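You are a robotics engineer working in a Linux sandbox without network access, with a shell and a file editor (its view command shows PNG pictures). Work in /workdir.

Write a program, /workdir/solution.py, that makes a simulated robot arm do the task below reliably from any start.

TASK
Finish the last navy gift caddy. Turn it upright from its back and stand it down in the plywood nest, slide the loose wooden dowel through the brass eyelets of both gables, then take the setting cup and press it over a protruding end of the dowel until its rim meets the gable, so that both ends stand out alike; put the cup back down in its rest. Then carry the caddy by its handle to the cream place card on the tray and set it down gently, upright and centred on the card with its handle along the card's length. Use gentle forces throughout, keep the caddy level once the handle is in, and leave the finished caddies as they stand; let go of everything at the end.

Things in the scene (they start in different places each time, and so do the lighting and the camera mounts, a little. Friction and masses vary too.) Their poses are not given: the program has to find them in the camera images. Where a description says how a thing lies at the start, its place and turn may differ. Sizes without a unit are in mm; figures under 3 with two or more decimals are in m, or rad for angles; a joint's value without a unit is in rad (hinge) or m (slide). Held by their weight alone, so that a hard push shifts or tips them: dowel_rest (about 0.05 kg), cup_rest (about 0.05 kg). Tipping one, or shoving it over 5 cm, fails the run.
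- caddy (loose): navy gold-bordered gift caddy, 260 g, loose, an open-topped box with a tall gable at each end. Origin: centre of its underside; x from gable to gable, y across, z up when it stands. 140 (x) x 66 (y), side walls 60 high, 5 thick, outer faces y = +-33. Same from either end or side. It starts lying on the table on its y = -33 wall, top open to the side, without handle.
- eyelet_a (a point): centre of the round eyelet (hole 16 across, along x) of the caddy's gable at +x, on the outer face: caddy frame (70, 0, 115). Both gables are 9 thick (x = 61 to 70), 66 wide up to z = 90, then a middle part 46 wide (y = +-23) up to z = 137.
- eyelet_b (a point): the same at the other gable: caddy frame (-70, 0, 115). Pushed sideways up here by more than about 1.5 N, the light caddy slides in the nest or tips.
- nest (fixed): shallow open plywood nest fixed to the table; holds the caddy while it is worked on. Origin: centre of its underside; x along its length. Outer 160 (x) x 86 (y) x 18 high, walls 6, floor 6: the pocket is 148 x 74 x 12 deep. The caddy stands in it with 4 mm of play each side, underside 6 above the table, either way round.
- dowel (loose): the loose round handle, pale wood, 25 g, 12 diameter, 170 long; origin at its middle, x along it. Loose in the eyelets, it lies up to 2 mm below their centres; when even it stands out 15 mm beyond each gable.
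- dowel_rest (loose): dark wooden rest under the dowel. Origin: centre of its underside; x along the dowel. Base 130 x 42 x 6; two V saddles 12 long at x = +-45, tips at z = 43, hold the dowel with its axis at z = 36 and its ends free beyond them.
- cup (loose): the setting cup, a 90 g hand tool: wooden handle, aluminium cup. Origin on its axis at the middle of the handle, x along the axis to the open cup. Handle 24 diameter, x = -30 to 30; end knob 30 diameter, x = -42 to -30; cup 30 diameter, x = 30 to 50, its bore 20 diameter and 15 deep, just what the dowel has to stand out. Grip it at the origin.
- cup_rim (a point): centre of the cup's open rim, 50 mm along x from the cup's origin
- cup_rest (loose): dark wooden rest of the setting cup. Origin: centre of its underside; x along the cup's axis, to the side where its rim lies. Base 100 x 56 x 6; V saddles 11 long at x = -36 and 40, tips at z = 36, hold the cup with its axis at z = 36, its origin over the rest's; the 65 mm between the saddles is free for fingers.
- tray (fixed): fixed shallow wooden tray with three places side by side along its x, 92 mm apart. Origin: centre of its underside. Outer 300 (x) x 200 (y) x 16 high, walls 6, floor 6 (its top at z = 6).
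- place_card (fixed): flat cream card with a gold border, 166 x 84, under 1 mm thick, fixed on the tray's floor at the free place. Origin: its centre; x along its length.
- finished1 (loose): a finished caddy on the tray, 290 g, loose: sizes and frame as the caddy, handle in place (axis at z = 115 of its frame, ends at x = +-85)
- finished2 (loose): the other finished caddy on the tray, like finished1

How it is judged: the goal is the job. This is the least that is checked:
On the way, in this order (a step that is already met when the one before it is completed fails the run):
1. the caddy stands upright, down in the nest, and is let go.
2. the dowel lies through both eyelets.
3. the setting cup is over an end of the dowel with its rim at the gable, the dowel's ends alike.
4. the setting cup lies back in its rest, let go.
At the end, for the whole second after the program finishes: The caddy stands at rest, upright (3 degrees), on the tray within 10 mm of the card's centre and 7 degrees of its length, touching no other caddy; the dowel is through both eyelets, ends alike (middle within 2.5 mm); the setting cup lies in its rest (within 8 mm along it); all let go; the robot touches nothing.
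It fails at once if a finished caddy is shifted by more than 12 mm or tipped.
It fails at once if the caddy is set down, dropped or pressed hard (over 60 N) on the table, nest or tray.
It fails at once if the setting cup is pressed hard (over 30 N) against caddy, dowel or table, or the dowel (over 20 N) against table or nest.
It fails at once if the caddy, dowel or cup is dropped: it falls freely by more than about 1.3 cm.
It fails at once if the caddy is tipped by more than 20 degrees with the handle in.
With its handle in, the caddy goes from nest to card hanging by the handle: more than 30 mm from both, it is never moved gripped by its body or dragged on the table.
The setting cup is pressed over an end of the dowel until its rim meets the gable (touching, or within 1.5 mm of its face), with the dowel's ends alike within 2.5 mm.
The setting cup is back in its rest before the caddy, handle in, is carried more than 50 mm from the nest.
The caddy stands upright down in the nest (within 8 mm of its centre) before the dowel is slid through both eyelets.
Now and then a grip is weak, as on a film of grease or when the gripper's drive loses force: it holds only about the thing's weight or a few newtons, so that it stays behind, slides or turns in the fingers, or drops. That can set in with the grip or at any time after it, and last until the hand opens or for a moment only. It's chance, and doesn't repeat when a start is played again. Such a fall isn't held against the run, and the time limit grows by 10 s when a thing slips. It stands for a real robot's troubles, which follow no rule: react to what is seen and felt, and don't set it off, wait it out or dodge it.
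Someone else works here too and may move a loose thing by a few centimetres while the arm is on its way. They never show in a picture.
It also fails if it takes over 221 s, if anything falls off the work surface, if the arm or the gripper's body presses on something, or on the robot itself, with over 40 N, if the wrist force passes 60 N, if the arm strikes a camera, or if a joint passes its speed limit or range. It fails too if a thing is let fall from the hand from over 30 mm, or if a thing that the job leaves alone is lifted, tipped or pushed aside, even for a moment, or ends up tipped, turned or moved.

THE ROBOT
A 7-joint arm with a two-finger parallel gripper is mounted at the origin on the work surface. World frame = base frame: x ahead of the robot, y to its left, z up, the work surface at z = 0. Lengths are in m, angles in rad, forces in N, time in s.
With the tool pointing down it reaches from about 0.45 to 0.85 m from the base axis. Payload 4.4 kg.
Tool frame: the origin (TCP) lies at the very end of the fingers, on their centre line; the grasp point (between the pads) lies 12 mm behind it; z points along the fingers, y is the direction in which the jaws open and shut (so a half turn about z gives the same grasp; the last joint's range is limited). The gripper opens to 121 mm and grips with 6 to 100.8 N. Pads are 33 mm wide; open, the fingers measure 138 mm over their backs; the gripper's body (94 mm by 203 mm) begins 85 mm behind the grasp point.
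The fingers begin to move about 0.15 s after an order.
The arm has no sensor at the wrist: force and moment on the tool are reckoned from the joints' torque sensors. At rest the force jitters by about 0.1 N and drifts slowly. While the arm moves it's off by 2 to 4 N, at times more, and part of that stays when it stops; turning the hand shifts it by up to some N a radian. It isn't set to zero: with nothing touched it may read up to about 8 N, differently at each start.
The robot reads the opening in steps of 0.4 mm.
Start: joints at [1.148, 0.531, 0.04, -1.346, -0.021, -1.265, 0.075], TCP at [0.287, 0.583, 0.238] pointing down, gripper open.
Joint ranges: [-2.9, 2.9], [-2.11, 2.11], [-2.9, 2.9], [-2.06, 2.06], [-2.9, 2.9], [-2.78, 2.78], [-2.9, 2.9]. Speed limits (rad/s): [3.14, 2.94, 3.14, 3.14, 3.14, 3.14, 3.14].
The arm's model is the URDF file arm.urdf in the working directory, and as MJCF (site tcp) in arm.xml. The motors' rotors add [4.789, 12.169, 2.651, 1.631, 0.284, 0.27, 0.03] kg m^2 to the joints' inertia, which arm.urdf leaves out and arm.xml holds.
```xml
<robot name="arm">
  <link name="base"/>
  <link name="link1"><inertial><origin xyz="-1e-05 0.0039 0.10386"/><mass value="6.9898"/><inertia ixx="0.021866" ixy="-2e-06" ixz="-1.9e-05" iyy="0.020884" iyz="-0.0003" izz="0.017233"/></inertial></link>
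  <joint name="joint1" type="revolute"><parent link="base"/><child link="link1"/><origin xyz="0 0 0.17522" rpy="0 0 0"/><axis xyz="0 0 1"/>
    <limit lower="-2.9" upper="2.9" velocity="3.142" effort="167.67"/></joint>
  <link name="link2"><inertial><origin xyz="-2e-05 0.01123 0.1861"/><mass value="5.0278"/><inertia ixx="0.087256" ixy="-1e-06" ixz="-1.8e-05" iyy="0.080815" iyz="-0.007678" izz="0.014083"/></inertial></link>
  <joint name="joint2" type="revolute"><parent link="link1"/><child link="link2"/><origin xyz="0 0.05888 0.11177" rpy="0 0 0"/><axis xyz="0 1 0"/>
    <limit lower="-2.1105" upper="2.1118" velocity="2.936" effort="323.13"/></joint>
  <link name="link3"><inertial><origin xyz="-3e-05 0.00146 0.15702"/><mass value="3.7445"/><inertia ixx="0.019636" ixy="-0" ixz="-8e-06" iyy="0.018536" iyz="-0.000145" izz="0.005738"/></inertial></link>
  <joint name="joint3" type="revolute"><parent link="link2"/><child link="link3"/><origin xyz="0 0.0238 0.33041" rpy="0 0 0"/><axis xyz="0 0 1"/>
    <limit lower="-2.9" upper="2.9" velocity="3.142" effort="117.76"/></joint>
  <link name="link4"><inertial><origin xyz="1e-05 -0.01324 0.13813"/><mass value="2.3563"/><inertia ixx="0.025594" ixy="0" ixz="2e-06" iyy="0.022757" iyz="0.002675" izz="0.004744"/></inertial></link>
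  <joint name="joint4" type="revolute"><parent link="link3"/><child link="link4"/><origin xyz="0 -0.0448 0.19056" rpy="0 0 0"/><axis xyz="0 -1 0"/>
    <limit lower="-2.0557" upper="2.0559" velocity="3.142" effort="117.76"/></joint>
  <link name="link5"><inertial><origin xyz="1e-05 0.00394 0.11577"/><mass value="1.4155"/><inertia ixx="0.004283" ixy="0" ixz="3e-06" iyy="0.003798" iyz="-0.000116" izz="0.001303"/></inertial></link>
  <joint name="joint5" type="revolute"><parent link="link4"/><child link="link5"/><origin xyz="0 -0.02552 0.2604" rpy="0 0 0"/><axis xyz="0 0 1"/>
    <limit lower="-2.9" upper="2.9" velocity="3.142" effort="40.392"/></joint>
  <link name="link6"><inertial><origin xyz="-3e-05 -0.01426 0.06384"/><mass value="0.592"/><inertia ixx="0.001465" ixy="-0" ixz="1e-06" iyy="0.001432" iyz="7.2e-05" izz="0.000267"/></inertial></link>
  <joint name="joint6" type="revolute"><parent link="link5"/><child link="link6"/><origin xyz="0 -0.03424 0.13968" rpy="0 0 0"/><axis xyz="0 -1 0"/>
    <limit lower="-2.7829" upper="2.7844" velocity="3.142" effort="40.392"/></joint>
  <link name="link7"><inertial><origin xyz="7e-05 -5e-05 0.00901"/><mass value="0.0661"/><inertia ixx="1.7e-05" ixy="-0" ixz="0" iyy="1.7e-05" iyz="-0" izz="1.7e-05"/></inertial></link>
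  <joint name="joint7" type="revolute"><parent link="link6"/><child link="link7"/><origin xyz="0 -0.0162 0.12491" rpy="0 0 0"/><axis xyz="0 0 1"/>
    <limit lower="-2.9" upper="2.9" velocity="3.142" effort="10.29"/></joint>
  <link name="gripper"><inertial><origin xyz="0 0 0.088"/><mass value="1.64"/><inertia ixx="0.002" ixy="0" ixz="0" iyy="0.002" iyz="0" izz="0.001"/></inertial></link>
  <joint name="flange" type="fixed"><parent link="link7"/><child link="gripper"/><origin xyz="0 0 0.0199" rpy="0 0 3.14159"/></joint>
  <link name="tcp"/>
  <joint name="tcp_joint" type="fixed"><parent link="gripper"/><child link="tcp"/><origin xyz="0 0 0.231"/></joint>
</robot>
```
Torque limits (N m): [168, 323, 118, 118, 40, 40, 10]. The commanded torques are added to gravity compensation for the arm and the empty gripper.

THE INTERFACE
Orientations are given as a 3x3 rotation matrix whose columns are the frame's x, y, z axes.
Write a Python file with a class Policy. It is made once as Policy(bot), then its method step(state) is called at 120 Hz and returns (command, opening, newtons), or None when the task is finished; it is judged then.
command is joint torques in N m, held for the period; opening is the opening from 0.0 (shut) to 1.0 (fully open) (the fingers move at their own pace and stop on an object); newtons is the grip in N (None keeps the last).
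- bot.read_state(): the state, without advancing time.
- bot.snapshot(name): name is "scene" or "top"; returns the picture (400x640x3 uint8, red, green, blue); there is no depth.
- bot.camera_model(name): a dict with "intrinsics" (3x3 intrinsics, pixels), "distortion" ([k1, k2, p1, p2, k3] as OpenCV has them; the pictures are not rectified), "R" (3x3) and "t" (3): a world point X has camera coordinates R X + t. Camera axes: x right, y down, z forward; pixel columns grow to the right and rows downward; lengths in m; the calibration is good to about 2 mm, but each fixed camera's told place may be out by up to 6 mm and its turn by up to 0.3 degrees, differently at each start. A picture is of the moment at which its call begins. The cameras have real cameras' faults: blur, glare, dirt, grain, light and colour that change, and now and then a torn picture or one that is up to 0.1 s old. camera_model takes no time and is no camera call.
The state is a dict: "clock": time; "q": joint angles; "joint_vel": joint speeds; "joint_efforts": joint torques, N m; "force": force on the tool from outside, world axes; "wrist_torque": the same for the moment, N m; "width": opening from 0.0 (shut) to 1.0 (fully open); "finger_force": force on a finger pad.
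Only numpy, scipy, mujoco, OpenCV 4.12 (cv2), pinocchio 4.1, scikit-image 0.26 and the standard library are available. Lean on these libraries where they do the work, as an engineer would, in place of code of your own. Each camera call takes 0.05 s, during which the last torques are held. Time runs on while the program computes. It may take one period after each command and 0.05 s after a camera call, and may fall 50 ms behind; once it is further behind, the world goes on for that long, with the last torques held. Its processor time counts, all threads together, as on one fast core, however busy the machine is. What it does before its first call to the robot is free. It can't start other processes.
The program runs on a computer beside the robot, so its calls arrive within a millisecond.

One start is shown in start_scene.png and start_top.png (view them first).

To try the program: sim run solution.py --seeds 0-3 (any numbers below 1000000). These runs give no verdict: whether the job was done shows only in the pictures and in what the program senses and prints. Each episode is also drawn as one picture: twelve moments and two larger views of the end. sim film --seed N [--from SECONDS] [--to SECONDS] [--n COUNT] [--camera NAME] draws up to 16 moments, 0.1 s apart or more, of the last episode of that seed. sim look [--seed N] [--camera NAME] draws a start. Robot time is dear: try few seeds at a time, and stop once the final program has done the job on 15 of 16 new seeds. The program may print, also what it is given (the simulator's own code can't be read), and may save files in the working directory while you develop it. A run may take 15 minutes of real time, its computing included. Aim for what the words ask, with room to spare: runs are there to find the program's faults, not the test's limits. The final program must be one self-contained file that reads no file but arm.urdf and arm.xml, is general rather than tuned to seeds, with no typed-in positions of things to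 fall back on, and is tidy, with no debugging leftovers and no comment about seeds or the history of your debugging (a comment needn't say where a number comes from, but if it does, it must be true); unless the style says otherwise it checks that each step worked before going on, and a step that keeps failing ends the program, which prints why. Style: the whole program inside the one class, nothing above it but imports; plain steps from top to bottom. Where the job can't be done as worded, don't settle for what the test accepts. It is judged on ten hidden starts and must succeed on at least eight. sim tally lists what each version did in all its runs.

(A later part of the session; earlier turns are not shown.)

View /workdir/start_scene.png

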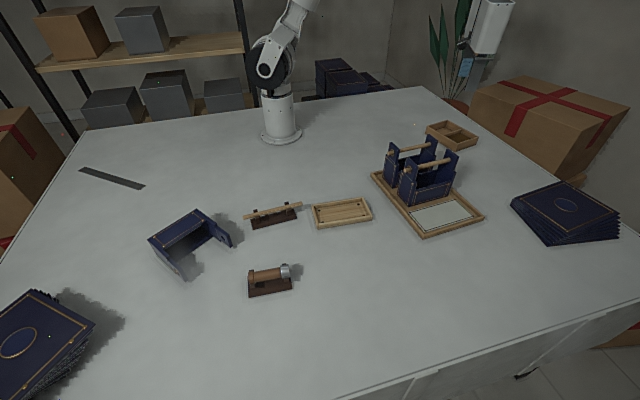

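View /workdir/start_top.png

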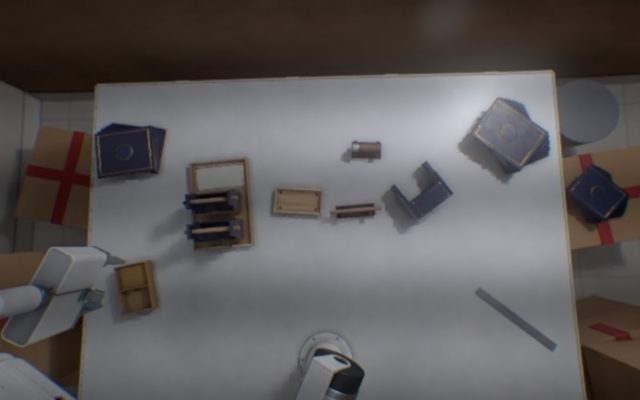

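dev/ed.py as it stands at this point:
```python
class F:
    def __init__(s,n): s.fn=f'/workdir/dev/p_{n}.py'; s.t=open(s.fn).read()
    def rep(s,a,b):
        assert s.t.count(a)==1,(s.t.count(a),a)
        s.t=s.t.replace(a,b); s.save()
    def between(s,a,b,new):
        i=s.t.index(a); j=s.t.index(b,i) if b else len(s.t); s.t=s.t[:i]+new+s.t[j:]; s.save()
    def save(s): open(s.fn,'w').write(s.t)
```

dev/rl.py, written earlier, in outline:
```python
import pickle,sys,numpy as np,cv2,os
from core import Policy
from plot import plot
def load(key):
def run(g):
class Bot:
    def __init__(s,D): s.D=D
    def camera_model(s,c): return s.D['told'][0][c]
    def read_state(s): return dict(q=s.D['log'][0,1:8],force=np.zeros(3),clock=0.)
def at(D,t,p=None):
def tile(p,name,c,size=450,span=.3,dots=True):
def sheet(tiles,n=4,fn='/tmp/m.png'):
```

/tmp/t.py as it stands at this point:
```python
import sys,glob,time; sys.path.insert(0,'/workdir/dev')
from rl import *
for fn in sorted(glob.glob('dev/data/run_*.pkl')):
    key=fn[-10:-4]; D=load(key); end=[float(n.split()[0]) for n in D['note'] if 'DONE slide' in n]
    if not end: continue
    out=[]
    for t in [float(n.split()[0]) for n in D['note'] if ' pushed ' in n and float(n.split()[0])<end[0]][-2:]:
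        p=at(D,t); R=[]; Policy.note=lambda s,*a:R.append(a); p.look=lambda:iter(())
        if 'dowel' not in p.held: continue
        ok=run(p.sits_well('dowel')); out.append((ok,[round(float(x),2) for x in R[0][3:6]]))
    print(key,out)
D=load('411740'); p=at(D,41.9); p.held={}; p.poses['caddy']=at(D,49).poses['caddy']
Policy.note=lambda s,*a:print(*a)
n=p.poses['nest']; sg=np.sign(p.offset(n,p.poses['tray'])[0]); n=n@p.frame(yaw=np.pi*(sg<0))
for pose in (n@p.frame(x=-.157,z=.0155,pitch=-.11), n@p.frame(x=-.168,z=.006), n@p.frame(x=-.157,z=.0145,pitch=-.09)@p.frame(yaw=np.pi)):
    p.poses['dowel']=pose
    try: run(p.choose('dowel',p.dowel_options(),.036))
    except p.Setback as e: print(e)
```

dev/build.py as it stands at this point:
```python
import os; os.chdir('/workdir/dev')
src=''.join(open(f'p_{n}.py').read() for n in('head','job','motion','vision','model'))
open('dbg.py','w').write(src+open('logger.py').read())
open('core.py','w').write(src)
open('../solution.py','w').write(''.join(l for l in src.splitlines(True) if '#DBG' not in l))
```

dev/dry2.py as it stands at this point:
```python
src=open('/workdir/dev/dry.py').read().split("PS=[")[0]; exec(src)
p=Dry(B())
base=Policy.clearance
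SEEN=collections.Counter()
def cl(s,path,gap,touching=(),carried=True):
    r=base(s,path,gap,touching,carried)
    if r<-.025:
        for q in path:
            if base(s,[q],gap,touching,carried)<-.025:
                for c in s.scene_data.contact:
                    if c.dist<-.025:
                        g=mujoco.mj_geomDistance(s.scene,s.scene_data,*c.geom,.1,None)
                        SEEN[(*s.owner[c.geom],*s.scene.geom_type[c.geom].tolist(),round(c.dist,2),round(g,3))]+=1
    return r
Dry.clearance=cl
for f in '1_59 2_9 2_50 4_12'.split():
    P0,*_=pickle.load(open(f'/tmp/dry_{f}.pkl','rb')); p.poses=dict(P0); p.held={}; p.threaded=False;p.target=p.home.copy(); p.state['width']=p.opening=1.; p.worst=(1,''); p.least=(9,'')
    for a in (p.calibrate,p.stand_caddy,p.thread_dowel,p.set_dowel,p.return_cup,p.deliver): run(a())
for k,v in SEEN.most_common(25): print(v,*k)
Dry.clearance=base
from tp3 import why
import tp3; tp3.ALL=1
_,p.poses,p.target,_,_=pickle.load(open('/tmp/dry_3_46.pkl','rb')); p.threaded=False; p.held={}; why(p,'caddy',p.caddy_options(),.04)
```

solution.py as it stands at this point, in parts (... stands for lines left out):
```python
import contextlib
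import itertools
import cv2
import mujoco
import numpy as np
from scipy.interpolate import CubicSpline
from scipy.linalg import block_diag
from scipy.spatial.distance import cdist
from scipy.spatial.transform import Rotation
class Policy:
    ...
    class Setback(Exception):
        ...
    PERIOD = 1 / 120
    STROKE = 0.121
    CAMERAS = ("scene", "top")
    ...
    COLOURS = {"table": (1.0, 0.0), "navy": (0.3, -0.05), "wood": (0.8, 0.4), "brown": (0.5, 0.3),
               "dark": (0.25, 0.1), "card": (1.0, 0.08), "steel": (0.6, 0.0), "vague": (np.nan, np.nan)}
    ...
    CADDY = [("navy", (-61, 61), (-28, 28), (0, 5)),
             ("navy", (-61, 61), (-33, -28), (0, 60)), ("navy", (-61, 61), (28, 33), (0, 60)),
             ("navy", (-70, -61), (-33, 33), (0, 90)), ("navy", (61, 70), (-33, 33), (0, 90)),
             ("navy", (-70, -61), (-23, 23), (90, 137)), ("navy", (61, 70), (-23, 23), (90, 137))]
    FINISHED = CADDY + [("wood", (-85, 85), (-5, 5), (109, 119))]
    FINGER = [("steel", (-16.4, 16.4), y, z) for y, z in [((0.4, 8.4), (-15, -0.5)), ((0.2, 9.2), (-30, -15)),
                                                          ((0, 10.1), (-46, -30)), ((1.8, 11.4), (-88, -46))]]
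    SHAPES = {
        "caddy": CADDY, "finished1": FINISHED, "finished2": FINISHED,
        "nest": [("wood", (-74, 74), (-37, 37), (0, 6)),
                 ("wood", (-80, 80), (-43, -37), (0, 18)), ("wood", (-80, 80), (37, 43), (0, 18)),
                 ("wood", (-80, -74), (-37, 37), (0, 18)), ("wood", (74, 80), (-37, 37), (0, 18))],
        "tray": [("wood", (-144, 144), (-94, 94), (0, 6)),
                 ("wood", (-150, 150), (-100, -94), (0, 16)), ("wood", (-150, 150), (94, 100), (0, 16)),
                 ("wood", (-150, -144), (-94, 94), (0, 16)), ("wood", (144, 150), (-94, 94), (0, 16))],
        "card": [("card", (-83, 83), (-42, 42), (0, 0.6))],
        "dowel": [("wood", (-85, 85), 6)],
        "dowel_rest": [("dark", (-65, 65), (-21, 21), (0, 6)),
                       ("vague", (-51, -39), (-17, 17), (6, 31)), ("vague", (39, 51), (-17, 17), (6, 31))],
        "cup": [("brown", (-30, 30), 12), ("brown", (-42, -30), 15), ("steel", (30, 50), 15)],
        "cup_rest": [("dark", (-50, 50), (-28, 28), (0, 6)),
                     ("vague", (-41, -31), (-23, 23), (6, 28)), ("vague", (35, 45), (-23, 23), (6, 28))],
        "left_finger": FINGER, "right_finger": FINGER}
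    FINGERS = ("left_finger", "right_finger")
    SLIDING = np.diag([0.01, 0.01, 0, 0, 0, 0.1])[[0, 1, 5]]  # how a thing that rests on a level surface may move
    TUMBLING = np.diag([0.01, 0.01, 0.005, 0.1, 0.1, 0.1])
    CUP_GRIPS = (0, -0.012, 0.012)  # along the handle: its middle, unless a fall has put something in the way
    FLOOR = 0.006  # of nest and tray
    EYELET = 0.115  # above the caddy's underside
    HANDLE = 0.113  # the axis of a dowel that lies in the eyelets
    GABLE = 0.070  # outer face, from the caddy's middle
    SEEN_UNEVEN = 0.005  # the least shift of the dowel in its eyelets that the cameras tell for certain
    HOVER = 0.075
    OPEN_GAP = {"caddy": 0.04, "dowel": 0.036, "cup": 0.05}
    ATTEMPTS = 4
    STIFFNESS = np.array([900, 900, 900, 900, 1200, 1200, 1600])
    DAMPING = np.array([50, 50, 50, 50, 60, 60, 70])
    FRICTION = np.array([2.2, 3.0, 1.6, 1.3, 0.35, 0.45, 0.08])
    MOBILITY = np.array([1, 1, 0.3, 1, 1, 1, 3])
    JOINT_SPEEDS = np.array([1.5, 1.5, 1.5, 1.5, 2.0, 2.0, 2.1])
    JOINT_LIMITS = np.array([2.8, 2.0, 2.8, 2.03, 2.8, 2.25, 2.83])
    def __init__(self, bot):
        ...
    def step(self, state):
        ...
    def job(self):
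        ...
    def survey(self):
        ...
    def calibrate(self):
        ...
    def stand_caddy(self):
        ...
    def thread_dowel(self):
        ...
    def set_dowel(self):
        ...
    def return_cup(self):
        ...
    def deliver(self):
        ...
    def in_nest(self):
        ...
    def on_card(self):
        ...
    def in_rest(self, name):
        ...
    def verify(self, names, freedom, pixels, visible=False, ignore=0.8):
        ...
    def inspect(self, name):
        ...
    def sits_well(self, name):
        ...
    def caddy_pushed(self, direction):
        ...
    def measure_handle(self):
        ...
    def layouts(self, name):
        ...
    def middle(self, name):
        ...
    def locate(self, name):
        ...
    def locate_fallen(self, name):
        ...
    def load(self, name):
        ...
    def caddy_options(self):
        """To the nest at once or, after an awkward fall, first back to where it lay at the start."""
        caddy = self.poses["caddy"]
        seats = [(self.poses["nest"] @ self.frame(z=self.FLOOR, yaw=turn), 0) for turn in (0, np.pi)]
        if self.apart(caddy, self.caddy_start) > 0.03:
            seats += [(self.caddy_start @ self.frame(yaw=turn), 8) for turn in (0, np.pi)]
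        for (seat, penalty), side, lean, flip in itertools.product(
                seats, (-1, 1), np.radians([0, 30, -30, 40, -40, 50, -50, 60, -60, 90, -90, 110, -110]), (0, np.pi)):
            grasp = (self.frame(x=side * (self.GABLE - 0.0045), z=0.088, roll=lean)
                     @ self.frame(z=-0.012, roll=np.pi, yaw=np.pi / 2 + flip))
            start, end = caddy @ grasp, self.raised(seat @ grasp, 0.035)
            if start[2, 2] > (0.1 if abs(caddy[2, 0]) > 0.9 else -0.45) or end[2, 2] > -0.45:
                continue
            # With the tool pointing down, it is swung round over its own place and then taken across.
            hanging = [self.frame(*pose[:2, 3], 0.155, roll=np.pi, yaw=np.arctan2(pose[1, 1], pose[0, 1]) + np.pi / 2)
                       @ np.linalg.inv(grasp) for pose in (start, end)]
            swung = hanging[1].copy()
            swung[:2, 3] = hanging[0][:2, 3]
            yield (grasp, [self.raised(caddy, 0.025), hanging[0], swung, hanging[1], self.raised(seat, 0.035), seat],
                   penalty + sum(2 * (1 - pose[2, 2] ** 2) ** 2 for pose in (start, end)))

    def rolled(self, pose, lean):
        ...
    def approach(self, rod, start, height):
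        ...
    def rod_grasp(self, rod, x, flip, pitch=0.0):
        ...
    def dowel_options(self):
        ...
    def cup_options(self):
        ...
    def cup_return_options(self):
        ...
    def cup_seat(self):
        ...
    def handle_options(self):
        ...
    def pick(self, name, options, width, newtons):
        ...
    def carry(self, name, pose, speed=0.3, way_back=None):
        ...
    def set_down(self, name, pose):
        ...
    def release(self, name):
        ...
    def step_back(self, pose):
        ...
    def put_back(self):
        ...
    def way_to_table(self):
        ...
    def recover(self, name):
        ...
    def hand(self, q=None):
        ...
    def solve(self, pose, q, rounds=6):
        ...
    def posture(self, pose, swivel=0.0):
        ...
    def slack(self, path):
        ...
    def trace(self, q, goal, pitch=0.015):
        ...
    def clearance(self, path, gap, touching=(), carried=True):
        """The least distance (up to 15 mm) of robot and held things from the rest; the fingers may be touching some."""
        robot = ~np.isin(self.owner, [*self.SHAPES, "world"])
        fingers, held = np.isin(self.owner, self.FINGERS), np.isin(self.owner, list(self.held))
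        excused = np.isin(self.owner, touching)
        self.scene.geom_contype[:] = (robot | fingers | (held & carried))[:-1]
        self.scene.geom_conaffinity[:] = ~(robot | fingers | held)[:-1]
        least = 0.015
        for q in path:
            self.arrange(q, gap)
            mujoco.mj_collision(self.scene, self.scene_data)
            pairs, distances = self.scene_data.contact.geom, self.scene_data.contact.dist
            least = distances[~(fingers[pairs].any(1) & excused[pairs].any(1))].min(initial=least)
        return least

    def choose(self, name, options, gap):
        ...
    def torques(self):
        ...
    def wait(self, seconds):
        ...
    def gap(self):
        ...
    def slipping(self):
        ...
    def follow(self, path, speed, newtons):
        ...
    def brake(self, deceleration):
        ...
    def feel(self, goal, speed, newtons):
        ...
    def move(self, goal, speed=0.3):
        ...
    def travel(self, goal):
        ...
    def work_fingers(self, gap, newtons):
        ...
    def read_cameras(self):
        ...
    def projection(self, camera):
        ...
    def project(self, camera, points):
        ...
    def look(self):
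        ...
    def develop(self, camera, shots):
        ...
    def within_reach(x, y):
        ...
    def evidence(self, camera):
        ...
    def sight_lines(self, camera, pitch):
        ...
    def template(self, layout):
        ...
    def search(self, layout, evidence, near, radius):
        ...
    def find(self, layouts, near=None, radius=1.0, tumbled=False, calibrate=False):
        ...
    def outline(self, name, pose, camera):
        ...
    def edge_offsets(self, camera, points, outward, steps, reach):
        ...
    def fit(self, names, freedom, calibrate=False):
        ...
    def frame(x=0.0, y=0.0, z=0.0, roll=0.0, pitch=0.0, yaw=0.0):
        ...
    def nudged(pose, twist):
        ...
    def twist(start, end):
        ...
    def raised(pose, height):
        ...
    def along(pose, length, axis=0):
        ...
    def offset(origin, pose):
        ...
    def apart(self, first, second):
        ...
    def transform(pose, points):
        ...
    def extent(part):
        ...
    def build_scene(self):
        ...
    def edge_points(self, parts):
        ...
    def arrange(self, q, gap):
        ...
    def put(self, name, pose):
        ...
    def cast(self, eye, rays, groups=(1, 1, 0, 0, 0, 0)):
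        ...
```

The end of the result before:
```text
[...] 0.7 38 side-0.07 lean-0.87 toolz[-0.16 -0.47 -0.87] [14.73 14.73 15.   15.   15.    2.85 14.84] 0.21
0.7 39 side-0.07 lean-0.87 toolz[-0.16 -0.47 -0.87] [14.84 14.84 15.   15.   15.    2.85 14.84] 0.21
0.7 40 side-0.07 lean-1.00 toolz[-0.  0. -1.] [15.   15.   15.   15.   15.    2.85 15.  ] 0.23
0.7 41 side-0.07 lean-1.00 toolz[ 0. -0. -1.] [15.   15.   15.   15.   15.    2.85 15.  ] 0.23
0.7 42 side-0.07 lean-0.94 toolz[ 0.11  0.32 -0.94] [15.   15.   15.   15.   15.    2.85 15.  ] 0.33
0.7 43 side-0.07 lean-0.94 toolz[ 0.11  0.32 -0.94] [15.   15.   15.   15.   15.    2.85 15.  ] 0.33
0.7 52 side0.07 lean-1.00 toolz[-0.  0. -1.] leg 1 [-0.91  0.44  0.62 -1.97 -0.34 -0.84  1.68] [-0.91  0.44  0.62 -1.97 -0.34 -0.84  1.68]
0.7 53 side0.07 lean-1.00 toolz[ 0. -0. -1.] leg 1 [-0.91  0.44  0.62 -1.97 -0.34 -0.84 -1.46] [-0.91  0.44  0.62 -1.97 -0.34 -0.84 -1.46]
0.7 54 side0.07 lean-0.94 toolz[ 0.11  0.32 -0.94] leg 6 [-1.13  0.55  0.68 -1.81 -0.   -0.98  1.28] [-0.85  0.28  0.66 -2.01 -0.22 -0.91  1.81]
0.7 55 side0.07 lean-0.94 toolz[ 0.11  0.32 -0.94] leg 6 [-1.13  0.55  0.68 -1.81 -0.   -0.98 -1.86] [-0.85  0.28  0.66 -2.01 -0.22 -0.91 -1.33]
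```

```bash
cd /workdir/dev && python - <<'E'
from ed import F
m=F('motion'); j=F('job')
m.rep('''            pairs, distances = self.scene_data.contact.geom, self.scene_data.contact.dist
            least = distances[~(fingers[pairs].any(1) & excused[pairs].any(1))].min(initial=least)
''','''            pairs = self.scene_data.contact.geom
            for pair in set(map(tuple, pairs[~(fingers[pairs].any(1) & excused[pairs].any(1))].tolist())):
                least = min(least, mujoco.mj_geomDistance(self.scene, self.scene_data, *pair, 0.015, None))
''')
j.rep('''        """To the nest at once or, after an awkward fall, first back to where it lay at the start."""''',
'''        """To the nest at once or, failing that, first to where it lay at the start, for a better grip."""''')
j.rep('''        if self.apart(caddy, self.caddy_start) > 0.03:
            seats += [(self.caddy_start @ self.frame(yaw=turn), 8) for turn in (0, np.pi)]
''','''        for swing in (0, -0.6, 0.6):
            spare = self.nudged(self.caddy_start, np.r_[0, 0, 0, 0, 0, swing])
            if self.apart(caddy, spare) > 0.03:
                seats += [(spare @ self.frame(yaw=turn), 25) for turn in (0, np.pi)]
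''')
E
cd ..; python dev/build.py; cat > /tmp/t.py <<'E'
import sys,time; sys.path.insert(0,'/workdir/dev')
from rl import *
D=load('486567'); p=at(D,92.3); L=D['log']
for t in (93.3,93.5,93.7,93.92):
    q=L[np.argmin(abs(L[:,0]-t)),1:8]; print(t,p.hand(q)[:3,3]*1e3,p.clearance([q],0.024,carried=False))
p.state={'width':.2}; print(run(p.cup_seat())[:3,2])
D=load('423005'); p=at(D,14.4)
def timed(g):
    T=[]
    try:
        while 1: t=time.process_time(); next(g); T.append(time.process_time()-t)
    except StopIteration: print(len(T),'ticks, max ms',max(T)*1e3,'sum',sum(T))
timed(p.choose('caddy',p.caddy_options(),.04))
p.poses['caddy']=p.poses['nest']@p.frame(z=.006); timed(p.choose('dowel',p.dowel_options(),.036))
E
python /tmp/t.py; cd dev; for i in 1 2 3 4; do OMP_NUM_THREADS=1 python dry.py $i 100 > /tmp/dry$i.txt 2>&1 & done; wait; cat /tmp/dry?.txt
```

```text
93.3 [711.08 -97.23  61.5 ] -0.0016391375343731633
93.5 [711.07 -97.2   57.94] -0.005187309737396545
93.7 [711.1  -97.14  51.75] -0.011125462043170867
93.92 [711.06 -97.03  43.33] -0.011153958508491796
   cup seat 0 0.0
   cup seat 0.15 -11.05471141976555
   cup seat -0.15 4.769960068296903
   cup seat 0.3 -11.054686624879986
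   cup seat -0.3 1.2294371585550856
   cup seat 0.5 -25.102636566798406
[0.15 0.01 0.99]
16 caddy[ 491. -377. -179.] nest[616.  42.  82.] dowel[505. -92.  93.] cup[ 693. -142.   81.] card[514. 387. -94.] ok 13.0 pick/pick 0.03 travel/step_back/stand_caddy
41 caddy[ 464. -349.  174.] nest[544.  25.  94.] dowel[456.   1. -85.] cup[ 675. -218.  110.] card[479. 399. -91.] thread_dowel: Setback('there is no clear way to move the dowel') 13.0 pick/pick 0.17 carry/stand_caddy
Counter({'ok': 99, "thread_dowel: Setback('there is no clear way to move the dowel')": 1})
37 caddy[ 559. -339.  156.] nest[590. -19.  86.] dowel[470.  -8. -84.] cup[ 710. -104.   96.] card[408. 310.  94.] thread_dowel: Setback('there is no clear way to move the dowel') 10.8 pick/pick 0.16 travel/step_back/stand_caddy
50 caddy[ 504. -318.  130.] nest[567.  91.  92.] dowel[423. -66.  84.] cup[ 662. -179.   91.] card[378. 407.  86.] ok 13.3 pick/pick 0.00 travel/step_back/stand_caddy
53 caddy[ 509. -351.  113.] nest[564.  81.  97.] dowel[ 465. -103.  -85.] cup[ 677. -207.  106.] card[395. 414.  90.] ok 13.6 pick/pick 0.00 travel/step_back/stand_caddy
64 caddy[ 523. -338.  156.] nest[609. -25.  91.] dowel[460. -64.  97.] cup[ 705. -111.   90.] card[399. 305.  92.] return_cup: Setback("there is no clear way to the cup's rest") 13.0 pick/pick 0.11 travel/step_back/stand_caddy
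Counter({'ok': 98, "thread_dowel: Setback('there is no clear way to move the dowel')": 1, 'return_cup: Setback("there is no clear way to the cup\'s rest")': 1})
4 caddy[ 522. -324.  154.] nest[626.  80. 100.] dowel[444. -81. -79.] cup[708. -96.  95.] card[429. 320.  94.] ok 13.0 pick/pick 0.03 travel/step_back/stand_caddy
20 caddy[ 509. -318.  113.] nest[569.  66.  86.] dowel[437. -31.  89.] cup[ 667. -129.   80.] card[351. 335.  94.] ok 13.0 pick/pick 0.00 travel/pick/pick/stand_caddy
39 caddy[ 508. -327.  154.] nest[611.  -3.  92.] dowel[453. -69.  96.] cup[722. -97.  93.] card[364. 322.  92.] return_cup: Setback("there is no clear way to the cup's rest") 5.9 pick/pick 0.21 carry/thread_dowel
Counter({'ok': 99, 'return_cup: Setback("there is no clear way to the cup\'s rest")': 1})
60 caddy[ 484. -287.  163.] nest[573.  71.  76.] dowel[409. -91.  74.] cup[ 649. -133.   97.] card[430. 412.  86.] ok 13.6 pick/pick 0.01 travel/step_back/stand_caddy
Counter({'ok': 100})
Traceback (most recent call last):
  File "/tmp/t.py", line 13, in <module>
    timed(p.choose('caddy',p.caddy_options(),.04))
    ~~~~~^^^^^^^^^^^^^^^^^^^^^^^^^^^^^^^^^^^^^^^^^
  File "/tmp/t.py", line 11, in timed
    while 1: t=time.process_time(); next(g); T.append(time.process_time()-t)
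                                    ~~~~^^^
  File "/workdir/dev/core.py", line 691, in choose
    for grasp, route, cost in options for swivel in (0, -0.7, 0.7)]
                              ^^^^^^^
  File "/workdir/dev/core.py", line 385, in caddy_options
    spare = self.nudged(self.caddy_start, np.r_[0, 0, 0, 0, 0, swing])
  File "/workdir/dev/core.py", line 1157, in nudged
    result = pose.copy()
             ^^^^^^^^^
AttributeError: 'NoneType' object has no attribute 'copy'
```

```bash
cd /workdir/dev && python - <<'E'
from ed import F
m=F('motion')
m.between('''            pairs = self.scene_data.contact.geom
''','''        return least''','''            pairs, distances = self.scene_data.contact.geom, self.scene_data.contact.dist
            counted = ~(fingers[pairs].any(1) & excused[pairs].any(1))
            for pair, distance in zip(pairs[counted], distances[counted]):
                if distance < least:  # either measure now and then comes out too small for two boxes
                    second = mujoco.mj_geomDistance(self.scene, self.scene_data, *pair, 0.015, None)
                    least = min(least, max(distance, second))
''')
E
cd ..; python dev/build.py; sed -i "s/p=at(D,14.4)/p=at(D,14.4); p.caddy_start=p.poses['caddy']/" /tmp/t.py
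python /tmp/t.py; cd dev; for i in 1 2 3 4; do OMP_NUM_THREADS=1 python dry.py $i 100 > /tmp/dry$i.txt 2>&1 & done; wait; cat /tmp/dry?.txt; cat > dry3.py <<'E'
src=open('/workdir/dev/dry.py').read().split("PS=[")[0]; exec(src)
p=Dry(B())
for f in sys.argv[1:]:
    _,p.poses,p.target,_,_=pickle.load(open(f'/tmp/dry_{f}.pkl','rb')); p.held={}; print(f)
    d=p.poses['dowel']; 
    for end in (0,np.pi):
      for first in (0,-.25,-.45,-.6,-.75):
        row=[]
        for flip in (0,np.pi):
            r=p.rolled(d@p.frame(yaw=end),first); pose=r@p.rod_grasp(r,-.0795,flip); q=p.posture(pose)
            row.append(None if q is None else (round(p.clearance([q],.036,['dowel'])*1e3,1),{tuple(p.owner[c.geom].tolist()) for c in p.scene_data.contact if c.dist<.001}))
        print(end,first,row)
E
python dry3.py 1_41 2_37
```

```text
93.3 [711.08 -97.23  61.5 ] -0.0016391375343731609
93.5 [711.07 -97.2   57.94] -0.005187309737396545
93.7 [711.1  -97.14  51.75] -0.011125462043170867
93.92 [711.06 -97.03  43.33] -0.011153958508491796
   cup seat 0 2.49741459391604
   cup seat 0.15 -11.05471141976555
   cup seat -0.15 4.769960068296905
   cup seat 0.3 -11.054686624879986
   cup seat -0.3 1.2294371585550874
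   cup seat 0.5 -25.102636566798406
[0.15 0.01 0.99]
   plan caddy 4.45 [ 0.46  1.   -0.76 -1.88 -0.38 -0.65  2.1 ] [[0.0, -0.643, -0.766], [0.066, -0.008, 0.079]]
85 ticks, max ms 71.84378399999991 sum 0.6646380200000015
   plan dowel 5.23 [-0.14  0.56 -0.02 -1.74 -0.04 -1.09  1.43] [[0.0, 0.247, -0.969], [-0.079, 0.003, -0.012]]
251 ticks, max ms 27.656759000000086 sum 0.8692916049999977
16 caddy[ 491. -377. -179.] nest[616.  42.  82.] dowel[505. -92.  93.] cup[ 693. -142.   81.] card[514. 387. -94.] ok 13.0 pick/pick 0.03 travel/step_back/stand_caddy
41 caddy[ 464. -349.  174.] nest[544.  25.  94.] dowel[456.   1. -85.] cup[ 675. -218.  110.] card[479. 399. -91.] thread_dowel: Setback('there is no clear way to move the dowel') 13.0 pick/pick 0.17 carry/stand_caddy
Counter({'ok': 99, "thread_dowel: Setback('there is no clear way to move the dowel')": 1})
43 caddy[ 507. -398.  167.] nest[627.  -1.  88.] dowel[487.   4. -91.] cup[ 660. -199.  101.] card[411. 391.  90.] ok 12.2 pick/pick 0.03 travel/step_back/stand_caddy
Counter({'ok': 100})
4 caddy[ 522. -324.  154.] nest[626.  80. 100.] dowel[444. -81. -79.] cup[708. -96.  95.] card[429. 320.  94.] ok 13.0 pick/pick 0.03 travel/step_back/stand_caddy
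20 caddy[ 509. -318.  113.] nest[569.  66.  86.] dowel[437. -31.  89.] cup[ 667. -129.   80.] card[351. 335.  94.] ok 13.0 pick/pick 0.00 travel/pick/pick/stand_caddy
Counter({'ok': 100})
60 caddy[ 484. -287.  163.] nest[573.  71.  76.] dowel[409. -91.  74.] cup[ 649. -133.   97.] card[430. 412.  86.] ok 13.6 pick/pick 0.01 travel/step_back/stand_caddy
Counter({'ok': 100})
1_41
0 0 [None, None]
0 -0.25 [(-35.2, {('gripper', 'caddy')}), (-35.2, {('gripper', 'caddy')})]
0 -0.45 [(np.float64(-35.2), {('gripper', 'caddy'), ('caddy', 'right_finger')}), (np.float64(-35.2), {('gripper', 'caddy'), ('caddy', 'left_finger')})]
0 -0.6 [(np.float64(-35.3), {('gripper', 'caddy'), ('caddy', 'right_finger')}), (-35.3, {('gripper', 'caddy'), ('caddy', 'left_finger')})]
0 -0.75 [(np.float64(-35.3), {('gripper', 'caddy'), ('caddy', 'right_finger')}), (-35.3, {('gripper', 'caddy'), ('caddy', 'left_finger')})]
3.141592653589793 0 [None, None]
3.141592653589793 -0.25 [(np.float64(-7.2), {('gripper', 'caddy')}), (np.float64(-7.2), {('gripper', 'caddy')})]
3.141592653589793 -0.45 [(np.float64(-7.3), {('gripper', 'caddy')}), (np.float64(-7.3), {('gripper', 'caddy')})]
3.141592653589793 -0.6 [(np.float64(-7.3), {('gripper', 'caddy')}), (np.float64(-7.3), {('gripper', 'caddy')})]
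3.141592653589793 -0.75 [(-7.3, {('gripper', 'caddy')}), (np.float64(-7.3), {('gripper', 'caddy')})]
2_37
0 0 [None, None]
0 -0.25 [(-2.8, {('gripper', 'caddy')}), (-2.8, {('gripper', 'caddy')})]
0 -0.45 [(-4.6, {('gripper', 'caddy')}), (-4.6, {('gripper', 'caddy')})]
0 -0.6 [(-4.6, {('gripper', 'caddy')}), (np.float64(-4.6), {('gripper', 'caddy')})]
0 -0.75 [(-4.6, {('gripper', 'caddy')}), (-4.6, {('gripper', 'caddy')})]
3.141592653589793 0 [(np.float64(-18.8), {('gripper', 'caddy')}), (-18.8, {('gripper', 'caddy')})]
3.141592653589793 -0.25 [(np.float64(-33.0), {('gripper', 'caddy')}), (-33.0, {('gripper', 'caddy')})]
3.141592653589793 -0.45 [(-33.0, {('gripper', 'caddy')}), (-33.0, {('gripper', 'caddy')})]
3.141592653589793 -0.6 [(np.float64(-34.8), {('gripper', 'caddy'), ('gripper', 'nest')}), (np.float64(-34.8), {('gripper', 'caddy'), ('gripper', 'nest')})]
3.141592653589793 -0.75 [(np.float64(-34.8), {('gripper', 'caddy'), ('caddy', 'left_finger')}), (np.float64(-34.8), {('gripper', 'caddy'), ('caddy', 'right_finger')})]
```

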